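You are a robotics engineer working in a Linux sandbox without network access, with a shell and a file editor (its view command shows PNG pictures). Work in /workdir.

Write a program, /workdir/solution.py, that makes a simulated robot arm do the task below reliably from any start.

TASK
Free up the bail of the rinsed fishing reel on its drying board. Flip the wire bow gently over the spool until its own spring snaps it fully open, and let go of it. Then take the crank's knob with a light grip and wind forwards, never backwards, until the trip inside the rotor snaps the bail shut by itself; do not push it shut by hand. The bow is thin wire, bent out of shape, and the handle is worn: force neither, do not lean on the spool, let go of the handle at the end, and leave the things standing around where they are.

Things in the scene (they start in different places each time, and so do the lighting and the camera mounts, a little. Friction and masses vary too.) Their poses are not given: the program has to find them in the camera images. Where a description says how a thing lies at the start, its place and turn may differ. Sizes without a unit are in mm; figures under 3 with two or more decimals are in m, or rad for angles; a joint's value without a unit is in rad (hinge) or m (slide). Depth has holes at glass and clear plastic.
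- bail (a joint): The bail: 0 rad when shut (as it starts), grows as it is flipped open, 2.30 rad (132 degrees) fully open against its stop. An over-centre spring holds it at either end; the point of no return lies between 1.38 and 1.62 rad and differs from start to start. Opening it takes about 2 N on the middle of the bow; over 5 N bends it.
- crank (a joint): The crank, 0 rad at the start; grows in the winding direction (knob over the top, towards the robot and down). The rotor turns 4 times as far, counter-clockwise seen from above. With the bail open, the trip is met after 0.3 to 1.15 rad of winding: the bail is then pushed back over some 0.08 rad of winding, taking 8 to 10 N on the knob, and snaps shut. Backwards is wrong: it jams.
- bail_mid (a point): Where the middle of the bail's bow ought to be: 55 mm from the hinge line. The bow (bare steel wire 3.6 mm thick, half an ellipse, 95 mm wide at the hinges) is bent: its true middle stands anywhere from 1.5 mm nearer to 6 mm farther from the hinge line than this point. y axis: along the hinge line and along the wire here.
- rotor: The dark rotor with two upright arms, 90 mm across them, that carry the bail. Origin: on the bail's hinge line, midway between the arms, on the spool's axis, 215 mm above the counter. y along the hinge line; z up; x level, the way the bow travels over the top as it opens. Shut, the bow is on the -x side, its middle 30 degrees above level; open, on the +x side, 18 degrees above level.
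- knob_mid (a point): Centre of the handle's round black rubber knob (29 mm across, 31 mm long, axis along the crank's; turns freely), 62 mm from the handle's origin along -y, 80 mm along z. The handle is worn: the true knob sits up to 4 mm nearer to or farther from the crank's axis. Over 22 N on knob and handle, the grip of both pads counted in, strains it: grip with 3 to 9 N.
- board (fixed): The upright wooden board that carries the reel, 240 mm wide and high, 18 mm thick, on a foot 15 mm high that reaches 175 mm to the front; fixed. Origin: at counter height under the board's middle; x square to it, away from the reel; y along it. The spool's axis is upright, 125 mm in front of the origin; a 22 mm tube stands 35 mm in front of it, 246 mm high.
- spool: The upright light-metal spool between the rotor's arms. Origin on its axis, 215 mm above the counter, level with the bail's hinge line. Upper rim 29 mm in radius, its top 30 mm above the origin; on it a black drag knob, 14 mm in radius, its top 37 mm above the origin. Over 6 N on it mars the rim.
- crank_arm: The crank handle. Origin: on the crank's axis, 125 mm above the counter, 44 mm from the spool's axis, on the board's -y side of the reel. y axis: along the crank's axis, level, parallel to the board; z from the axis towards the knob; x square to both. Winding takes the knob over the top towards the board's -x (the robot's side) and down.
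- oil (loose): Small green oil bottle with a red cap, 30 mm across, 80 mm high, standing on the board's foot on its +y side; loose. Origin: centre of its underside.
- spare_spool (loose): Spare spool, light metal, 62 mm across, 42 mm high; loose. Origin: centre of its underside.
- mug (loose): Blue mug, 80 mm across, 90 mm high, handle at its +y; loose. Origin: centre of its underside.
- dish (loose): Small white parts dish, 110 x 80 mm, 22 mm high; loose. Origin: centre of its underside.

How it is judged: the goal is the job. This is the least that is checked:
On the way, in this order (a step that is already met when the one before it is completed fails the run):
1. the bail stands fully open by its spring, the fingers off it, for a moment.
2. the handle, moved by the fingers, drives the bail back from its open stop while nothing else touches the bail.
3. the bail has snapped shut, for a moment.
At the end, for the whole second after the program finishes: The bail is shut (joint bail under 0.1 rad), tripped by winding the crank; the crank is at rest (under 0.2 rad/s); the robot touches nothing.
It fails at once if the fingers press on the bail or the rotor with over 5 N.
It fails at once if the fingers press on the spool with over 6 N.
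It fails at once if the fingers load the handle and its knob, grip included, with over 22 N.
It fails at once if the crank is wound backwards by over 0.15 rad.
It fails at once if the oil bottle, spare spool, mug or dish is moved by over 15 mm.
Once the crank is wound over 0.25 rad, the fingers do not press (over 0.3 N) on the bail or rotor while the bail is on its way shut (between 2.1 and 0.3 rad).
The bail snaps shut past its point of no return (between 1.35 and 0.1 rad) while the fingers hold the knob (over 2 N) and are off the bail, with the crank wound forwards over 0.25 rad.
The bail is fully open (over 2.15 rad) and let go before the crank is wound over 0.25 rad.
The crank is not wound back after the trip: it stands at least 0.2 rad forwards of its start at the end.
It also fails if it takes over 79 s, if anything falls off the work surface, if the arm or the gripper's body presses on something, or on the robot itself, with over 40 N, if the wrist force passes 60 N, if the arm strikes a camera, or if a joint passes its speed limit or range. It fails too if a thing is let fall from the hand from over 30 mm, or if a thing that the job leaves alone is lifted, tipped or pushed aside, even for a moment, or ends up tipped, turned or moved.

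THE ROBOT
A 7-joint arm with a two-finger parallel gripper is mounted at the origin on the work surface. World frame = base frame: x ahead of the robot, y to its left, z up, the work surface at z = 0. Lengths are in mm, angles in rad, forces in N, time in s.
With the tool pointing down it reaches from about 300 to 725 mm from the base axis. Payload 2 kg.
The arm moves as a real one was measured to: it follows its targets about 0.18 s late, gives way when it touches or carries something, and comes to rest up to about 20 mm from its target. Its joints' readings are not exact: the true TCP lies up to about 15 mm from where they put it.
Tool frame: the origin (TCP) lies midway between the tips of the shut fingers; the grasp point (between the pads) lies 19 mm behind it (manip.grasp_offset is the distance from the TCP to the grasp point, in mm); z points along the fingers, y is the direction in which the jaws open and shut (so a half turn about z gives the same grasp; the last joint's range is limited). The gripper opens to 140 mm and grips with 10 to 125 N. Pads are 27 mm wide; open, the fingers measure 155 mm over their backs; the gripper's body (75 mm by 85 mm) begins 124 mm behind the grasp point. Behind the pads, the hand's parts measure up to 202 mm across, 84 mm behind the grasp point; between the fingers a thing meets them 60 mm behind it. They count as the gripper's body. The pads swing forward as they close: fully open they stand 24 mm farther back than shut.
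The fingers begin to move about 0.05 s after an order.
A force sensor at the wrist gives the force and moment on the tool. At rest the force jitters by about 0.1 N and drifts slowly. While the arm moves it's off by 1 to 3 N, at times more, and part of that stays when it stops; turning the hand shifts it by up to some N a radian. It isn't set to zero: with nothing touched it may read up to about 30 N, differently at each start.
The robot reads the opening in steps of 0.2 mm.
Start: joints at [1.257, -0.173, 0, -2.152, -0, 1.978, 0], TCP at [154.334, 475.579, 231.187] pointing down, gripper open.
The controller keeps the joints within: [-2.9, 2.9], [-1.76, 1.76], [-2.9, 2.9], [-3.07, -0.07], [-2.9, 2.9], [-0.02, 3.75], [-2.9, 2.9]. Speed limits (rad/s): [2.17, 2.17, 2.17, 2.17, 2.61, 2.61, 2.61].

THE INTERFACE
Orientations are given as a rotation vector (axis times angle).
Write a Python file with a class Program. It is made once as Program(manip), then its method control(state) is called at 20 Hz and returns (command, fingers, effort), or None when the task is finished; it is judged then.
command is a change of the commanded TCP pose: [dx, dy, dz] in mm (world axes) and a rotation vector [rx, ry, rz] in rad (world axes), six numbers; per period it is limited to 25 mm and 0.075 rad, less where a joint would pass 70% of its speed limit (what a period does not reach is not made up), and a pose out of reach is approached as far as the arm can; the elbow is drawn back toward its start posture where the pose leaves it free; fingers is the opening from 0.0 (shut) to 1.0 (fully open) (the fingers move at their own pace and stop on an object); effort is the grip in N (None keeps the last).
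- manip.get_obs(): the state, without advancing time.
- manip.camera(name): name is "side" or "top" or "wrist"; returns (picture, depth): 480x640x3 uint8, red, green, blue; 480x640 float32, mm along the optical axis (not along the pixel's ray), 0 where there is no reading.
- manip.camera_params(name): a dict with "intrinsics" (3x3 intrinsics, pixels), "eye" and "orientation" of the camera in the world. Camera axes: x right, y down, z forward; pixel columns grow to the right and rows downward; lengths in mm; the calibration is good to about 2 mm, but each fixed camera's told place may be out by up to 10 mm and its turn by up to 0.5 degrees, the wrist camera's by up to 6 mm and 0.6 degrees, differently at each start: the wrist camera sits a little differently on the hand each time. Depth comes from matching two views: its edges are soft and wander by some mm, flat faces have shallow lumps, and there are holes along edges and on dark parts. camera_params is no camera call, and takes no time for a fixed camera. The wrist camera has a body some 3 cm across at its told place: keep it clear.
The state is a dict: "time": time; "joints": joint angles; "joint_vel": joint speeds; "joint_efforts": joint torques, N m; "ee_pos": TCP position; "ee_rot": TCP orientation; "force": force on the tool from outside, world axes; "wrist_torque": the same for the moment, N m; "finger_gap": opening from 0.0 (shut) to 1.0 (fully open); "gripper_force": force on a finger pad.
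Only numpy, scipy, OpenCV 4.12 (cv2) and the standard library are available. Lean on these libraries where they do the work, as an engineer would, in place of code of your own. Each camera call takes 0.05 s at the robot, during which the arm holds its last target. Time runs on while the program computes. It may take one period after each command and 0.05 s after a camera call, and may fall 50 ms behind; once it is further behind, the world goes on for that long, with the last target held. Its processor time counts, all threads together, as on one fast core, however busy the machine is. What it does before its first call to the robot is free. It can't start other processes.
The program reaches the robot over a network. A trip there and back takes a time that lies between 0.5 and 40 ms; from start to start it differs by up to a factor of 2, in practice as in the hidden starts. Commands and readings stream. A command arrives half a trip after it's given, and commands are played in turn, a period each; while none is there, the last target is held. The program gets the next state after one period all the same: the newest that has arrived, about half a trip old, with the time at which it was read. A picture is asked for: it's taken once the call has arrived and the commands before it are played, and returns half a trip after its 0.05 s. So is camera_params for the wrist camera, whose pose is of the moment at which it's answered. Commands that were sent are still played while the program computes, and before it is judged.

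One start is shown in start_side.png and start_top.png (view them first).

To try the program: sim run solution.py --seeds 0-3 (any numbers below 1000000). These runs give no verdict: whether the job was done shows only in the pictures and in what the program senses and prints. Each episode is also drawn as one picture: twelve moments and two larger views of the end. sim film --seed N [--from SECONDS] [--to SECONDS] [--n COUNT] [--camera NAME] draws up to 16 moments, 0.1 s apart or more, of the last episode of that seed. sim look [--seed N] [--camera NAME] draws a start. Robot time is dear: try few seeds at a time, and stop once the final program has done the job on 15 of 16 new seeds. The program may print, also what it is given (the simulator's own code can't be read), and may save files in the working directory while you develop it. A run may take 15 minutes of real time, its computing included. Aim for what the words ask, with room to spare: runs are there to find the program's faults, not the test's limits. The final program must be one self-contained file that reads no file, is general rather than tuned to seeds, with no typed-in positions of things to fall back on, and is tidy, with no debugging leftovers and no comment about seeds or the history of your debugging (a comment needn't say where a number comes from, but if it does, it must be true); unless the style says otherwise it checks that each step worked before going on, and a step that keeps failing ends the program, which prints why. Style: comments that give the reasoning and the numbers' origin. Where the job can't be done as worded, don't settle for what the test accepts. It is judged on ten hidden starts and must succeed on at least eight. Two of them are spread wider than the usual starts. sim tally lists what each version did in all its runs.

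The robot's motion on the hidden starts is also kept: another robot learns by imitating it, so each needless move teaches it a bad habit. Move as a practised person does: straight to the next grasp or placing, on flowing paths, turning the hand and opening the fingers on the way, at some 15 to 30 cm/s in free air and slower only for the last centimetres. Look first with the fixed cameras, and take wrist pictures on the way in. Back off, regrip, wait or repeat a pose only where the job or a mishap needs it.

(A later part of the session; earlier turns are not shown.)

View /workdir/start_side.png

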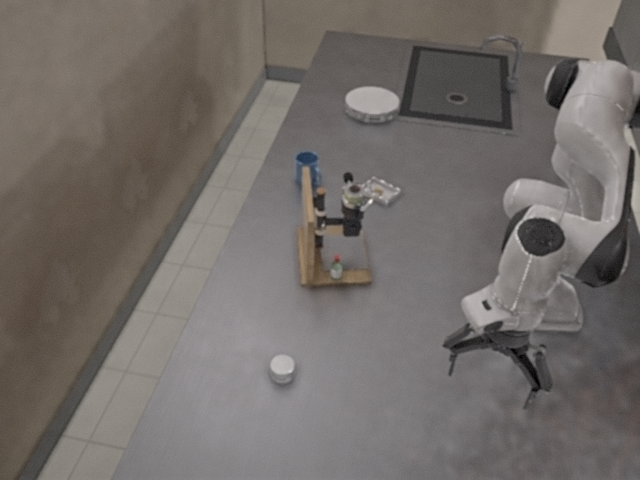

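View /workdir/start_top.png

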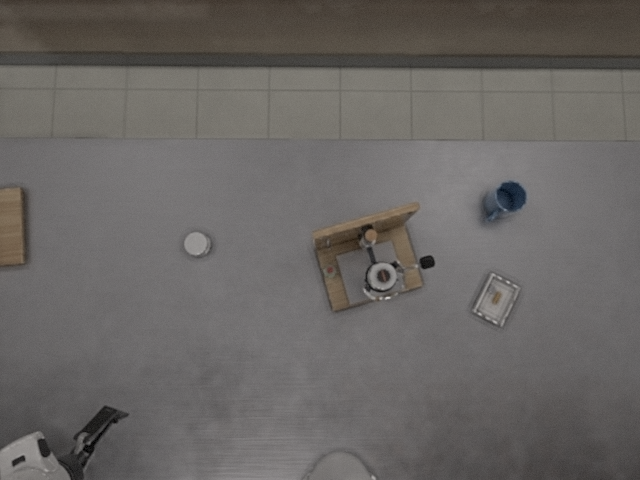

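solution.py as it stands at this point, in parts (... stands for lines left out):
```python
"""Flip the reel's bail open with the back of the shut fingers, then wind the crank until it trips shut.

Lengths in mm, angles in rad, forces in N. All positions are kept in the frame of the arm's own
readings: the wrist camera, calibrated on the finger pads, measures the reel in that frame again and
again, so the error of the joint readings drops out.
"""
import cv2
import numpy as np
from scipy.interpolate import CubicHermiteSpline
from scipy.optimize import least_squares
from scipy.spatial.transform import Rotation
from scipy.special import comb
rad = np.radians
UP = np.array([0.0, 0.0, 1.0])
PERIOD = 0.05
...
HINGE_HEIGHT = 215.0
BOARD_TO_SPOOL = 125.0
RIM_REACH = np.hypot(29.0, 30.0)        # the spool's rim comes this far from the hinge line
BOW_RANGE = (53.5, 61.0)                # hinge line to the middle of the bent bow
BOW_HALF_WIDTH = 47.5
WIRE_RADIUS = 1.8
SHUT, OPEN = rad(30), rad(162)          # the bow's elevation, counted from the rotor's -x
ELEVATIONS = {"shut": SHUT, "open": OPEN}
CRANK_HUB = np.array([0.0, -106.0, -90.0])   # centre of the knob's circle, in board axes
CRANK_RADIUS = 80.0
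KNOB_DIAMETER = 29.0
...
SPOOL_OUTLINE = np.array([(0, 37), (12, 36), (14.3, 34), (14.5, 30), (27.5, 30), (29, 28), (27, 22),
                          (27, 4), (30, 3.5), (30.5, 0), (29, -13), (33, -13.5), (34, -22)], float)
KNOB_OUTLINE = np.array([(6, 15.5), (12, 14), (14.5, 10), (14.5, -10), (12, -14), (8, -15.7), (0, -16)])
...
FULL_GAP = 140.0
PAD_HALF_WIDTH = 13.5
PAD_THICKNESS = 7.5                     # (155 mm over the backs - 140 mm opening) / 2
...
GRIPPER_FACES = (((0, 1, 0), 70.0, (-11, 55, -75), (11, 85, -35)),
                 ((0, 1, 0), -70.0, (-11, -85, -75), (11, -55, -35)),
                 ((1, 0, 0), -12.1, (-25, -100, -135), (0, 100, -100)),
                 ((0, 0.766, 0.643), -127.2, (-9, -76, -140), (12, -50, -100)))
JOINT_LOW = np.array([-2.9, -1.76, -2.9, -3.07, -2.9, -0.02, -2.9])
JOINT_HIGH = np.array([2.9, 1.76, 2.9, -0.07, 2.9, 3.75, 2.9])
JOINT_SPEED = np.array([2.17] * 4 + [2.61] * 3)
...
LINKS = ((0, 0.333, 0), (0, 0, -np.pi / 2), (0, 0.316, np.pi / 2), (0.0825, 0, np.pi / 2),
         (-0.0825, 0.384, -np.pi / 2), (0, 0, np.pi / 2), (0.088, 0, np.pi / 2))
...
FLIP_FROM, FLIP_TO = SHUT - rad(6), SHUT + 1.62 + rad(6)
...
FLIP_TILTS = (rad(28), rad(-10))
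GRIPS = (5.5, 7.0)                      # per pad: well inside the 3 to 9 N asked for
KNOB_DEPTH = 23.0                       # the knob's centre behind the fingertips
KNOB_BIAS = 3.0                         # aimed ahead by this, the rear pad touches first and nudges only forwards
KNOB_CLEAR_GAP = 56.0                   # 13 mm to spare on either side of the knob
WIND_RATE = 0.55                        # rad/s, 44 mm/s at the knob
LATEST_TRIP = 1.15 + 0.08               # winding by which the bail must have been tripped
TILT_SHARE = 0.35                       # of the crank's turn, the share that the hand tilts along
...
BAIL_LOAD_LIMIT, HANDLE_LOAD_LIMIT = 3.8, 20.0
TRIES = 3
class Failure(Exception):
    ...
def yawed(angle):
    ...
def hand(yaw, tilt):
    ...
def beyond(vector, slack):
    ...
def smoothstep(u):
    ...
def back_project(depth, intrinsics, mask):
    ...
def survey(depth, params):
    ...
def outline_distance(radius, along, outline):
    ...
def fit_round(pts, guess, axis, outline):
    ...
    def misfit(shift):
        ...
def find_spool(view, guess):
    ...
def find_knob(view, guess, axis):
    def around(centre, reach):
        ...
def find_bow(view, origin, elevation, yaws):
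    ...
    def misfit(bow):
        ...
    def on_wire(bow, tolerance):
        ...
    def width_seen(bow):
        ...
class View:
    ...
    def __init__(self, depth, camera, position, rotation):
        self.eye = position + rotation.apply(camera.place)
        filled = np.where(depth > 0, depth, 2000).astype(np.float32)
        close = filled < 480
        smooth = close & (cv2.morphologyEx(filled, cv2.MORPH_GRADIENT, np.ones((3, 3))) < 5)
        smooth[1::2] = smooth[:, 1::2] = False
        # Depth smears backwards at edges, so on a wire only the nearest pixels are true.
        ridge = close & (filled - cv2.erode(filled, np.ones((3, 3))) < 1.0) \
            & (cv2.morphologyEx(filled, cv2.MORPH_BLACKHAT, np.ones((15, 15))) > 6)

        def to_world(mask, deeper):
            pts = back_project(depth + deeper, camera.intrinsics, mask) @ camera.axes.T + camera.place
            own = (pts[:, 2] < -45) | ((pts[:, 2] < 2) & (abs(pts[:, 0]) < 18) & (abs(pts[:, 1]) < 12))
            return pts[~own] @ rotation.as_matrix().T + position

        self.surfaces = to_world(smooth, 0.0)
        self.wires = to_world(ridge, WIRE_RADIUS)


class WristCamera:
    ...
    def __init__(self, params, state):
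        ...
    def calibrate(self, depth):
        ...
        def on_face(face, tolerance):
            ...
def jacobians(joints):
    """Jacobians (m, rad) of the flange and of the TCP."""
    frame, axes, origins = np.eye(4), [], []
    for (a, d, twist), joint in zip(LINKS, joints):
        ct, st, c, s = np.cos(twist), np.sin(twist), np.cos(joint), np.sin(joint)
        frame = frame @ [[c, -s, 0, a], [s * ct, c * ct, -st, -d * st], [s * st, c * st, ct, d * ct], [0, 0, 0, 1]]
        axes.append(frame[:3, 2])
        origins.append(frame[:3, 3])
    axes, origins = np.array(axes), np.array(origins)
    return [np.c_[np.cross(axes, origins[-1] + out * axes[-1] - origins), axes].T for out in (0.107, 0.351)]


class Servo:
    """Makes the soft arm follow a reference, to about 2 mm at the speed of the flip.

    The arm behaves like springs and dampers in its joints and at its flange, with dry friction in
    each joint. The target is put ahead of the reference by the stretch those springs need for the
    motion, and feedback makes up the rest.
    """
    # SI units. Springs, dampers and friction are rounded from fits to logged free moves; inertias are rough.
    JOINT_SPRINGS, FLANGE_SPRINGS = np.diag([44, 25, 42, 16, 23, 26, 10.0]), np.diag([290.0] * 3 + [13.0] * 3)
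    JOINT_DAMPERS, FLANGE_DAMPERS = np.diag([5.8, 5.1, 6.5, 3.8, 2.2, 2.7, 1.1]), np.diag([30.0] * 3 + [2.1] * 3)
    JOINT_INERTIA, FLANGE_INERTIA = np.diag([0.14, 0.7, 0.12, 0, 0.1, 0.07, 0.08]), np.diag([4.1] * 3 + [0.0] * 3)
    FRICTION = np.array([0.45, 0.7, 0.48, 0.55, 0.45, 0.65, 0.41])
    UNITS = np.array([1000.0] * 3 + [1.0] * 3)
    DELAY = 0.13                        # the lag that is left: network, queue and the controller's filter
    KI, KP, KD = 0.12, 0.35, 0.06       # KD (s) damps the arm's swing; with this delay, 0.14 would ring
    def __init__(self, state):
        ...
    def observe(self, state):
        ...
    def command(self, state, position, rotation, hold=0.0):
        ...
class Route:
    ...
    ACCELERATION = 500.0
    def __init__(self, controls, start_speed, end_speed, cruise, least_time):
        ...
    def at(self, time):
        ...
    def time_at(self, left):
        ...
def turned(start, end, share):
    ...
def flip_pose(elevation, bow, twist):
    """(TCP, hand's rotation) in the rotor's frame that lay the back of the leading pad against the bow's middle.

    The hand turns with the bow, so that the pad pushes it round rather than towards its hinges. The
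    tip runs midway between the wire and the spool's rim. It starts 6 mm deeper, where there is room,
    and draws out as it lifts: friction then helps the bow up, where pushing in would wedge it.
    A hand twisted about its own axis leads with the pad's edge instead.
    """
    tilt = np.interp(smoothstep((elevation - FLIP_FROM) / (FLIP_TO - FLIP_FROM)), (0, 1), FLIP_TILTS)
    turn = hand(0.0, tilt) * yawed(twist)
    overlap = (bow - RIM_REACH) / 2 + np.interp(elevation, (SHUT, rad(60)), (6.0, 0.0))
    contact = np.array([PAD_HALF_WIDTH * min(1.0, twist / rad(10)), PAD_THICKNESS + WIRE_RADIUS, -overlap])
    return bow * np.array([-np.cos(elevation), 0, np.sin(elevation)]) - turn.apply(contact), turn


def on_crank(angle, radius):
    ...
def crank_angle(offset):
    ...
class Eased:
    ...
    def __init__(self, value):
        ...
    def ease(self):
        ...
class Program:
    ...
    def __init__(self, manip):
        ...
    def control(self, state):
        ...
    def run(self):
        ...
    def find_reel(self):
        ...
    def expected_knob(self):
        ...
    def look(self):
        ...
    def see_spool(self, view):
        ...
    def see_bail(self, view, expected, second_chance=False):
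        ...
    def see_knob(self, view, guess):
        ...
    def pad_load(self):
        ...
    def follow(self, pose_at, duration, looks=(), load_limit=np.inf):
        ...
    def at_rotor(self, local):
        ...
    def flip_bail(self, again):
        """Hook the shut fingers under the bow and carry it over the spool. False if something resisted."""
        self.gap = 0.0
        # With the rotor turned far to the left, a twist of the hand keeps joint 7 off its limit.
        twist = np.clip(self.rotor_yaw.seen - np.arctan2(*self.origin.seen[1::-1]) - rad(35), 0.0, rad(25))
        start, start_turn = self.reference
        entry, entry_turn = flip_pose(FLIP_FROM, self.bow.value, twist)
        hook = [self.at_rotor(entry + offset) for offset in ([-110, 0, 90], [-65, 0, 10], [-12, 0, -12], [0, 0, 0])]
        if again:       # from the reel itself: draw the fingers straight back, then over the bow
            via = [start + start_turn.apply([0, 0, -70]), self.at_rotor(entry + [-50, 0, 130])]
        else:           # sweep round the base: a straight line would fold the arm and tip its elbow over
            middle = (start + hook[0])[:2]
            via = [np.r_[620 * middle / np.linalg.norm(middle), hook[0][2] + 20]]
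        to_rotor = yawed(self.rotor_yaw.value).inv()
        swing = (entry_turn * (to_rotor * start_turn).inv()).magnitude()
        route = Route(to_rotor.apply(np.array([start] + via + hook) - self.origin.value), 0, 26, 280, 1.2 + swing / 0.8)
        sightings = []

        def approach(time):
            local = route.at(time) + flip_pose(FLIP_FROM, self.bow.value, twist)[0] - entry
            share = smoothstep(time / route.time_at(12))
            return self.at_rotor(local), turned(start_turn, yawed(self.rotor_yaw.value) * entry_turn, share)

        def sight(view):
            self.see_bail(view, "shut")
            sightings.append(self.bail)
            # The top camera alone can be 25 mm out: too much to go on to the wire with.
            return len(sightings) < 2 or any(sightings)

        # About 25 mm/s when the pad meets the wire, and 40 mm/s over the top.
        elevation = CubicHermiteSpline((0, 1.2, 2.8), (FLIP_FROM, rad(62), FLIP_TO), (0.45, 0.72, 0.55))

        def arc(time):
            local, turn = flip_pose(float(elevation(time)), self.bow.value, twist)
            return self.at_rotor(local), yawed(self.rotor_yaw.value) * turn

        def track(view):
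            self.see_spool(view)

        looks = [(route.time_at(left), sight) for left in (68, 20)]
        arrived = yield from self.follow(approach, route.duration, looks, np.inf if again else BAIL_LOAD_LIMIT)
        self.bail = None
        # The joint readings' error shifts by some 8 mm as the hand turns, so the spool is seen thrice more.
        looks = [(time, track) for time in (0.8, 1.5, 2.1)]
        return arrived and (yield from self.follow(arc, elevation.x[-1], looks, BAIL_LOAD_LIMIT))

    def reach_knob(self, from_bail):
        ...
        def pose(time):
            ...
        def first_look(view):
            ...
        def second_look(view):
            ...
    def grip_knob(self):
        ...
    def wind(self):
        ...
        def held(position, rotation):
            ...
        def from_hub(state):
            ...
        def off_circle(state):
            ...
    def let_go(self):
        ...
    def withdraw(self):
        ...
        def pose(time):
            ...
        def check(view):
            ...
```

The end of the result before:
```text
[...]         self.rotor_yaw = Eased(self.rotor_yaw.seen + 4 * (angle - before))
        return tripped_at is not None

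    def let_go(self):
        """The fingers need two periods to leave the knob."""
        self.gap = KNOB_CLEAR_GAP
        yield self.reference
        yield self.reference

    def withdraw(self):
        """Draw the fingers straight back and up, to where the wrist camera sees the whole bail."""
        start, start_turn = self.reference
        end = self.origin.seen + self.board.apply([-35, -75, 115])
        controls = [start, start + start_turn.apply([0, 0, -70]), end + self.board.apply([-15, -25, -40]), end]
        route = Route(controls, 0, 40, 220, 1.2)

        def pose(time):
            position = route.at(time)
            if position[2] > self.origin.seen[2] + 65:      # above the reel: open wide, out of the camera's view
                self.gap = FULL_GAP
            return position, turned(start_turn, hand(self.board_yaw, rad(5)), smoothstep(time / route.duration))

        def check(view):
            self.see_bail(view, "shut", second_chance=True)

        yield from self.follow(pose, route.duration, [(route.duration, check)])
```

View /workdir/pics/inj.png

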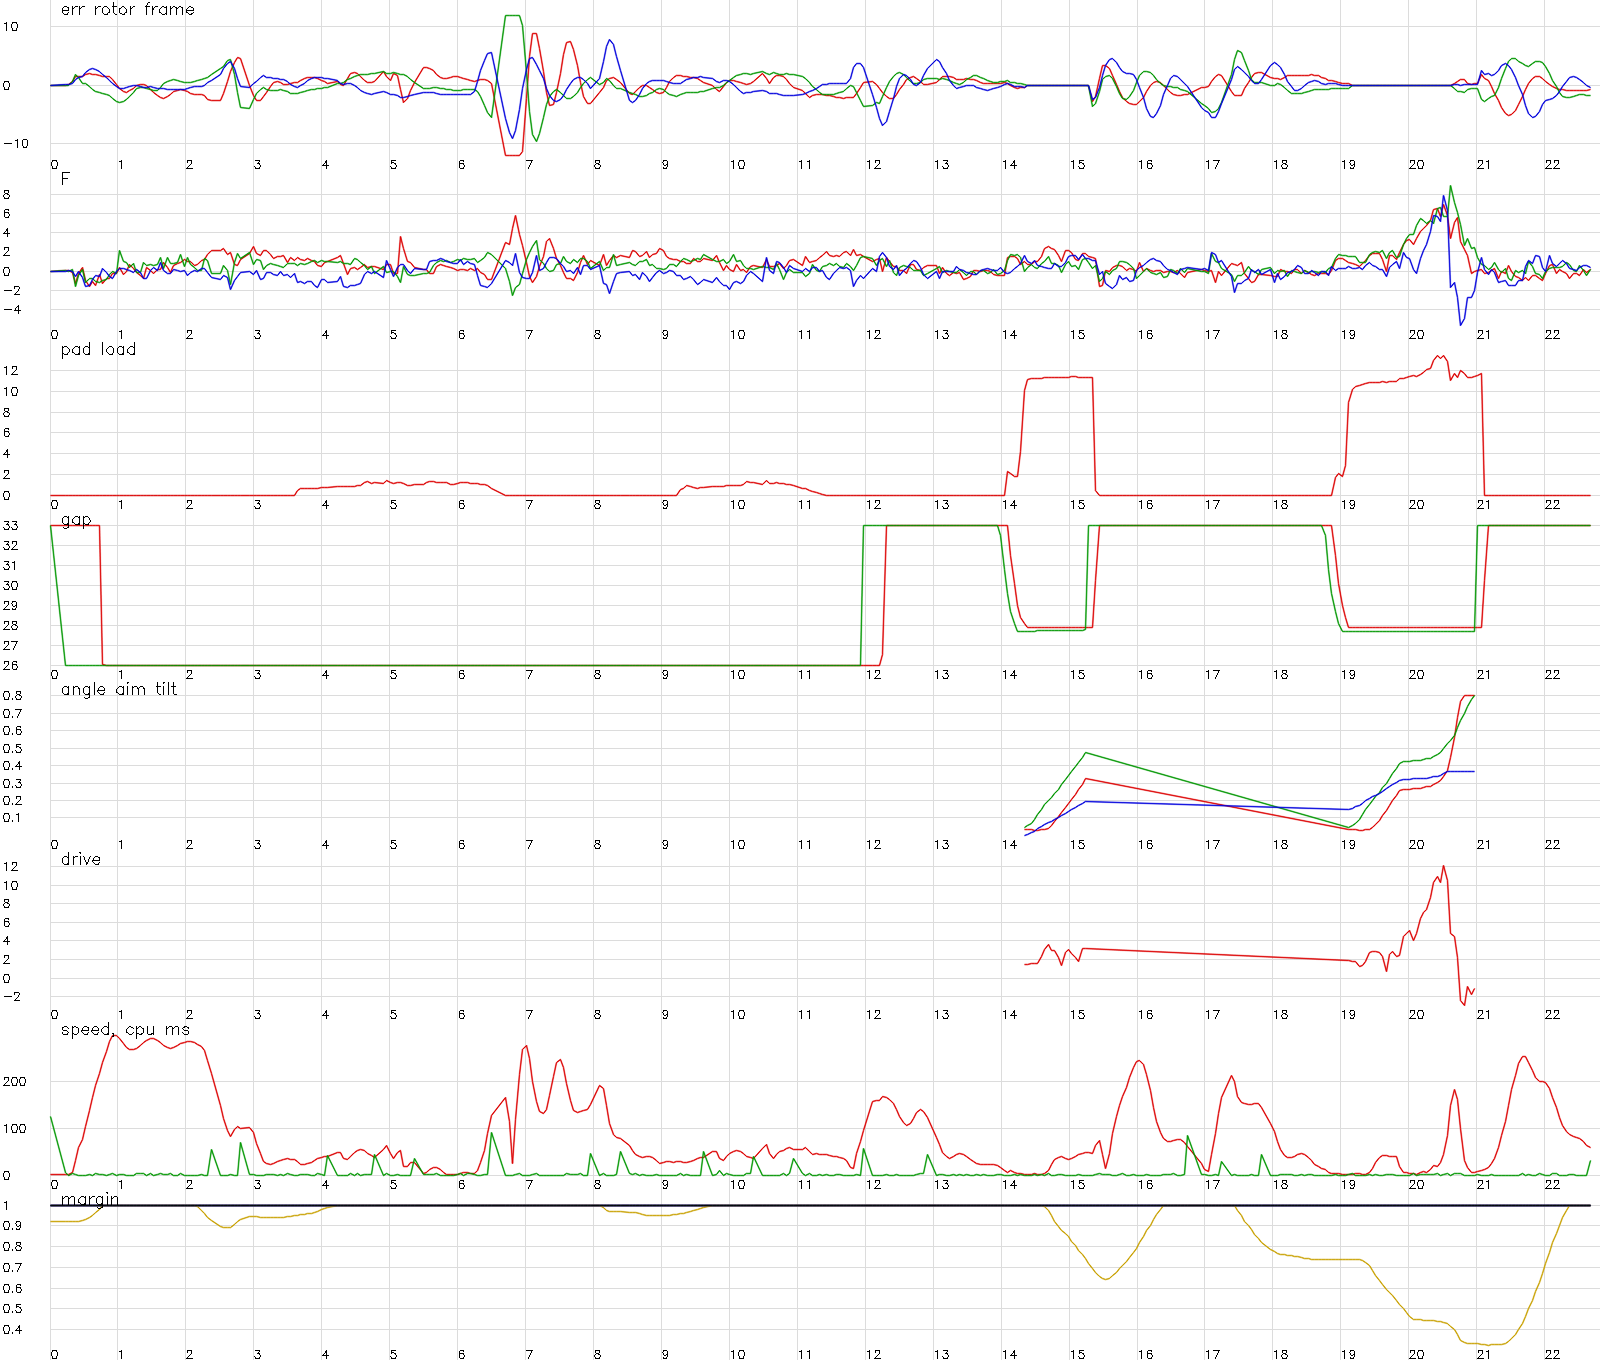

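```bash
cd /workdir; python3 - <<'E'
s=open('solution.py').read()
def rep(a,b):
    global s
    assert s.count(a)==1,(a,s.count(a));s=s.replace(a,b)
rep("np.interp(elevation, (SHUT, rad(60)), (6.0, 0.0))","np.interp(elevation, (SHUT, rad(60), rad(105), FLIP_TO), (6.0, 0.0, 0.0, -2.2))")
rep('''wedge it.
    A hand twisted about its own axis leads with the pad's edge instead.''','''wedge it.
    At the end it draws out 2 mm more, to keep the trailing pad about 5 mm off the drag knob.
    A hand twisted about its own axis leads with the pad's edge instead.''')
rep("        twist = np.clip(self.rotor_yaw.seen - np.arctan2(*self.origin.seen[1::-1]) - rad(35), 0.0, rad(25))","        bearing = np.arctan2(self.origin.seen[1], self.origin.seen[0])\n        twist = np.clip(self.rotor_yaw.seen - bearing - rad(35), 0.0, rad(25))")
rep("calibrated on the finger pads, measures the reel in that frame again and\nagain, so","calibrated on the gripper itself, measures the reel in that frame again\nand again, so")
rep("KD (s) damps the arm's swing; with this delay, 0.14 would ring","KD (s) damps the arm's swing; the delay keeps all three small")
rep("can be 25 mm out","can be 20 mm out")
rep("False if something resisted.","False if it is not found or resists.")
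rep("        smooth[1::2] = smooth[:, 1::2] = False\n","        smooth[1::2] = smooth[:, 1::2] = False      # a quarter of the pixels is plenty, and quicker\n")
rep("            own = (pts","            # Leave out the links and the shut fingertips.\n            own = (pts")
open('solution.py','w').write(s)
E
sed -n 290,470p solution.py; sim run dev/dbg.py --seeds 4-11 | grep -v drawn | paste - - - - - | cut -c1-60,135-260; python3 dev/sum.py 8
```

View /workdir/pics/s.png

```text
                pts, miss = on_face(face, tolerance)
                rows.append(np.c_[np.tile(face[0], (len(pts), 1)), np.cross(pts, face[0])])
                misses.append(miss)
            fix = np.linalg.lstsq(np.vstack(rows), -np.concatenate(misses), rcond=None)[0]
            turn = Rotation.from_rotvec(fix[3:]).as_matrix()
            self.axes, self.place = turn @ self.axes, turn @ self.place + fix[:3]


# ---------------------------------------------------------------- moving

def jacobians(joints):
    """Jacobians (m, rad) of the flange and of the TCP."""
    frame, axes, origins = np.eye(4), [], []
    for (a, d, twist), joint in zip(LINKS, joints):
        ct, st, c, s = np.cos(twist), np.sin(twist), np.cos(joint), np.sin(joint)
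        frame = frame @ [[c, -s, 0, a], [s * ct, c * ct, -st, -d * st], [s * st, c * st, ct, d * ct], [0, 0, 0, 1]]
        axes.append(frame[:3, 2])
        origins.append(frame[:3, 3])
    axes, origins = np.array(axes), np.array(origins)
    return [np.c_[np.cross(axes, origins[-1] + out * axes[-1] - origins), axes].T for out in (0.107, 0.351)]


class Servo:
    """Makes the soft arm follow a reference, to about 2 mm at the speed of the flip.

    The arm behaves like springs and dampers in its joints and at its flange, with dry friction in
    each joint. The target is put ahead of the reference by the stretch those springs need for the
    motion, and feedback makes up the rest.
    """
    # SI units. Springs, dampers and friction are rounded from fits to logged free moves; inertias are rough.
    JOINT_SPRINGS, FLANGE_SPRINGS = np.diag([44, 25, 42, 16, 23, 26, 10.0]), np.diag([290.0] * 3 + [13.0] * 3)
    JOINT_DAMPERS, FLANGE_DAMPERS = np.diag([5.8, 5.1, 6.5, 3.8, 2.2, 2.7, 1.1]), np.diag([30.0] * 3 + [2.1] * 3)
    JOINT_INERTIA, FLANGE_INERTIA = np.diag([0.14, 0.7, 0.12, 0, 0.1, 0.07, 0.08]), np.diag([4.1] * 3 + [0.0] * 3)
    FRICTION = np.array([0.45, 0.7, 0.48, 0.55, 0.45, 0.65, 0.41])
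    UNITS = np.array([1000.0] * 3 + [1.0] * 3)
    DELAY = 0.13                        # the lag that is left: network, queue and the controller's filter
    KI, KP, KD = 0.12, 0.35, 0.06       # KD (s) damps the arm's swing; the delay keeps all three small

    def __init__(self, state):
        self.position, self.rotation = state["ee_pos"].copy(), Rotation.from_rotvec(state["ee_rot"])
        self.history = [(state["time"] - 1.0, self.position, self.rotation)]
        self.speed, self.shortfall, self.error = np.zeros(6), np.zeros(6), np.zeros(6)
        self.error_rate, self.observed = np.zeros(6), state["time"]
        self.clipped = False        # the last step was cut short: the integrator must not wind up
        self.push = np.zeros(3)     # a force that the TCP is to exert
        self.guide = None           # if set: maps the state to the only position error that is to be corrected

    def observe(self, state):
        """Compare the arm with the reference that has had time to reach it."""
        due = state["time"] - self.DELAY
        recent = self.history[-8:]
        times = [entry[0] for entry in recent]
        position = [np.interp(due, times, [entry[1][axis] for entry in recent]) for axis in range(3)]
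        rotation = recent[np.argmin(abs(np.array(times) - due))][2]
        turn = (rotation * Rotation.from_rotvec(state["ee_rot"]).inv()).as_rotvec()
        # A degree or two of turn does no harm, and hunting it against the wrist's friction would.
        turn = beyond(turn, rad(2.0))
        error = np.r_[position - state["ee_pos"] if self.guide is None else self.guide(state), turn]
        self.error_rate = (error - self.error) / max(state["time"] - self.observed, PERIOD)
        self.error, self.observed = error, state["time"]
        if not self.clipped:
            self.shortfall += self.KI * self.error

    def command(self, state, position, rotation, hold=0.0):
        """The step to send. hold: how long the target will stand still after it, for a picture."""
        then, last_position, last_rotation = self.history[-1]
        elapsed = max(state["time"] - then, PERIOD)
        self.history.append((state["time"], position, rotation))
        speed = np.r_[position - last_position, (rotation * last_rotation.inv()).as_rotvec()] / elapsed
        change = 0.9 * (speed - self.speed)
        self.speed += change

        flange, tcp = jacobians(state["joints"])
        inverse = np.linalg.pinv(tcp, 1e-2)
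        # The controller also draws joint 3 back to zero, at about 1 / s, where the pose leaves it free.
        rates = inverse @ (self.speed / self.UNITS) - (np.eye(7) - inverse @ tcp)[:, 2] * state["joints"][2]
        accelerations = inverse @ (change / elapsed / self.UNITS)
        torque = ((self.JOINT_DAMPERS + flange.T @ self.FLANGE_DAMPERS @ flange) @ rates
                  + (self.JOINT_INERTIA + flange.T @ self.FLANGE_INERTIA @ flange) @ accelerations
                  + self.FRICTION * np.tanh(rates / 0.02) + self.push @ tcp[:3])
        stretch = tcp @ np.linalg.solve(self.JOINT_SPRINGS + flange.T @ self.FLANGE_SPRINGS @ flange, torque)
        feedback = self.shortfall + self.KP * self.error + self.KD * self.error_rate
        ahead = stretch * self.UNITS + feedback + self.speed * hold / 2

        step = position + ahead[:3] - self.position
        turn = (Rotation.from_rotvec(ahead[3:]) * rotation * self.rotation.inv()).as_rotvec()
        # Stay inside what the controller takes in a period, as it would drop the excess unseen.
        share = 1 / max(1.0, np.linalg.norm(step) / 24.5, np.linalg.norm(turn) / 0.074,
                        np.max(abs(inverse @ (np.r_[step, turn] / self.UNITS)) / (0.66 * JOINT_SPEED * PERIOD)))
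        self.clipped = share < 0.8
        self.position, self.rotation = self.position + share * step, Rotation.from_rotvec(share * turn) * self.rotation
        return share * np.r_[step, turn]


class Route:
    """A Bezier curve, timed to speed up, cruise, ease through bends and slow down over its last centimetres."""
    ACCELERATION = 500.0

    def __init__(self, controls, start_speed, end_speed, cruise, least_time):
        order, u = len(controls) - 1, np.linspace(0, 1, 200)[:, None]
        k = np.arange(order + 1)
        self.points = (comb(order, k) * u ** k * (1 - u) ** (order - k)) @ np.array(controls)
        steps = np.linalg.norm(np.diff(self.points, axis=0), axis=1)
        done = np.r_[0, np.cumsum(steps)]
        self.left = done[-1] - done
        bend = np.linalg.norm(np.gradient(np.gradient(self.points, done, axis=0), done, axis=0), axis=1)
        limit = np.minimum(np.sqrt(self.ACCELERATION / (bend + 1e-9)), np.minimum(cruise, end_speed + 2.1 * self.left))
        limit[0] = start_speed
        speed = np.sqrt((limit ** 2 + 2 * self.ACCELERATION * abs(done - done[:, None])).min(axis=1))
        self.times = np.r_[0, np.cumsum(2 * steps / (speed[1:] + speed[:-1]))]
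        self.times *= max(1.0, least_time / self.times[-1])     # the hand needs time to turn as well
        self.duration = self.times[-1]

    def at(self, time):
        return np.array([np.interp(time, self.times, column) for column in self.points.T])

    def time_at(self, left):
        return np.interp(-left, -self.left, self.times)


def turned(start, end, share):
    return Rotation.from_rotvec(share * (end * start.inv()).as_rotvec()) * start


def flip_pose(elevation, bow, twist):
    """(TCP, hand's rotation) in the rotor's frame that lay the back of the leading pad against the bow's middle.

    The hand turns with the bow, so that the pad pushes it round rather than towards its hinges. The
    tip runs midway between the wire and the spool's rim. It starts 6 mm deeper, where there is room,
    and draws out as it lifts: friction then helps the bow up, where pushing in would wedge it.
    At the end it draws out 2 mm more, to keep the trailing pad about 5 mm off the drag knob.
    A hand twisted about its own axis leads with the pad's edge instead.
    """
    tilt = np.interp(smoothstep((elevation - FLIP_FROM) / (FLIP_TO - FLIP_FROM)), (0, 1), FLIP_TILTS)
    turn = hand(0.0, tilt) * yawed(twist)
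    overlap = (bow - RIM_REACH) / 2 + np.interp(elevation, (SHUT, rad(60), rad(105), FLIP_TO), (6.0, 0.0, 0.0, -2.2))
    contact = np.array([PAD_HALF_WIDTH * min(1.0, twist / rad(10)), PAD_THICKNESS + WIRE_RADIUS, -overlap])
    return bow * np.array([-np.cos(elevation), 0, np.sin(elevation)]) - turn.apply(contact), turn


def on_crank(angle, radius):
    """The knob's place from the hub, in board axes; the angle counts from upright, winding forwards."""
    return radius * np.array([-np.sin(angle), 0.0, np.cos(angle)])


def crank_angle(offset):
    return np.arctan2(-offset[0], offset[2])


class Eased:
    """A measured quantity: `seen` jumps with each picture, `value` glides after it to steer the arm."""

    def __init__(self, value):
        self.seen = self.value = value

    def ease(self):
        self.value = self.value + 0.2 * (self.seen - self.value)


# ---------------------------------------------------------------- the job

class Program:
    """The job is a generator that yields the hand's reference pose once a period."""

    def __init__(self, manip):
        self.manip = manip
        self.servo = None
        self.gap = FULL_GAP
        self.hold = 0.0
        self.bail = None        # as last seen: "shut", "open", or None if the picture did not tell
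        self.job = self.run()

    def control(self, state):
        self.state = state
        self.servo = self.servo or Servo(state)
        self.servo.observe(state)
        try:
            self.reference = next(self.job)
        except StopIteration:
            return None
        except Failure as failure:
seed 4: ran (14.48 s)	  peaks (forces smoothed over 0.04 s; 41}	  printed:	    Done: the bail was flipped open, and winding tripped it shut.	    log 489_63 t 13.1583
seed 5: ran (14.01 s, 0.05 s of it while the program computeit): {'wrist_N': 11.17, 'joint_speed': 0.42}	  printed:	    Done: the bail was flipped open, and winding tripped it shut.	    
seed 6: ran (13.87 s)	  peaks (forces smoothed over 0.04 s; 34}	  printed:	    Done: the bail was flipped open, and winding tripped it shut.	    log 512_34 t 12.5417
seed 7: ran (14.15 s)	  peaks (forces smoothed over 0.04 s; 4}	  printed:	    Done: the bail was flipped open, and winding tripped it shut.	    log 539_127 t 12.8083
seed 8: ran (21.56 s)	  peaks (forces smoothed over 0.04 s; 56}	  printed:	    The bail has not tripped yet.	    The bail has not tripped yet.
    Done: the bail was flipped open, and winding tripped it hed over 0.04 s; joint_speed as a share of its limit): {'wrist_N': 10.32, 'joint_speed': 0.46}	  printed:
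    Done: the bail was flipped open, and winding tripped it thed over 0.04 s; joint_speed as a share of its limit): {'wrist_N': 17.41, 'joint_speed': 0.52}	  printed:
    The bail has not tripped yet.	    The bail has not tripp    log 487_-62 t 21.2333	seed 11: ran (14.4 s, 0.05 s of it while the program computed)
  peaks (forces smoothed over 0.04 s; joint_speed as a sharee: the bail was flipped open, and winding tripped it shut.	    log 595_18 t 13.0583	8 run
553_98   yaw -23 rot   4 c0   7 bow 58.7| flipF 1.3 clear 8.4 ovl 5.8 snap 107 end 129| stray 0.0 gripFx 1.9| trip 0.63 end 1.07 back 0.003 drive 11.0 load 14.1 m 26 wd 0.0| mg 0.32 j4 q3 0.2 T 12.6 None: []
539_127  yaw -21 rot -26 c0  -3 bow 53.7| flipF 1.5 clear 5.6 ovl 3.6 snap 107 end 128| stray 0.0 gripFx 2.0| trip 0.72 end 1.22 back 0.004 drive 12.1 load 13.9 m 22 wd 0.0| mg 0.32 j4 q3 0.2 T 12.7 None: []
512_34   yaw -10 rot   9 c0 -14 bow 59.2| flipF 1.2 clear 8.1 ovl 5.9 snap 113 end 128| stray 0.0 gripFx 1.7| trip 0.51 end 1.03 back 0.000 drive 11.0 load 13.7 m  6 wd 0.0| mg 0.20 j4 q3 0.5 T 12.4 None: []
489_63   yaw  -7 rot  17 c0  -2 bow 57.4| flipF 1.3 clear 7.2 ovl 5.1 snap 106 end 129| stray 0.0 gripFx 1.1| trip 0.83 end 1.25 back 0.002 drive 10.8 load 13.5 m 29 wd 0.0| mg 0.17 j4 q3 0.6 T 13.0 None: []
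560_52   yaw   2 rot -16 c0   6 bow 60.2| flipF 1.3 clear 9.1 ovl 6.6 snap 120 end 130| stray 0.0 gripFx 1.6| trip 0.87 end 1.27 back 0.003 drive 11.0 load 13.8 m 34 wd 0.0| mg 0.28 j4 q3 0.3 T 13.2 None: []
595_18   yaw -44 rot  37 c0  -5 bow 56.2| flipF 1.5 clear 7.6 ovl 3.9 snap 113 end 129| stray 0.0 gripFx 2.1| trip 0.48 end 0.94 back 0.005 drive 11.5 load 13.8 m 11 wd 0.0| mg 0.39 j4 q3 0.5 T 12.9 None: []
487_-62  yaw -33 rot -21 c0 -11 bow 57.2| flipF 1.3 clear 8.3 ovl 5.5 snap 119 end 128| stray 0.0 gripFx 1.8| trip 0.93 end 1.31 back 0.002 drive 10.3 load 42.5 m 27 wd 2.2| mg 0.17 j4 q3 0.3 T 21.1 None: [(10.26, 'find_bow'), (10.35, 'find_bow'), (14.2, 'find_bow'), (14.28, 'find_bow')]
503_125  yaw  -0 rot  33 c0  -8 bow 53.5| flipF 1.4 clear 5.7 ovl 2.9 snap 107 end 128| stray 0.0 gripFx 1.5| trip 0.31 end 0.80 back 0.008 drive 11.2 load 51.0 m  3 wd 0.3| mg 0.29 j4 q3 0.7 T 20.1 None: [(10.34, 'find_bow'), (10.42, 'find_bow'), (14.31, 'find_bow'), (14.38, 'find_bow')]
```

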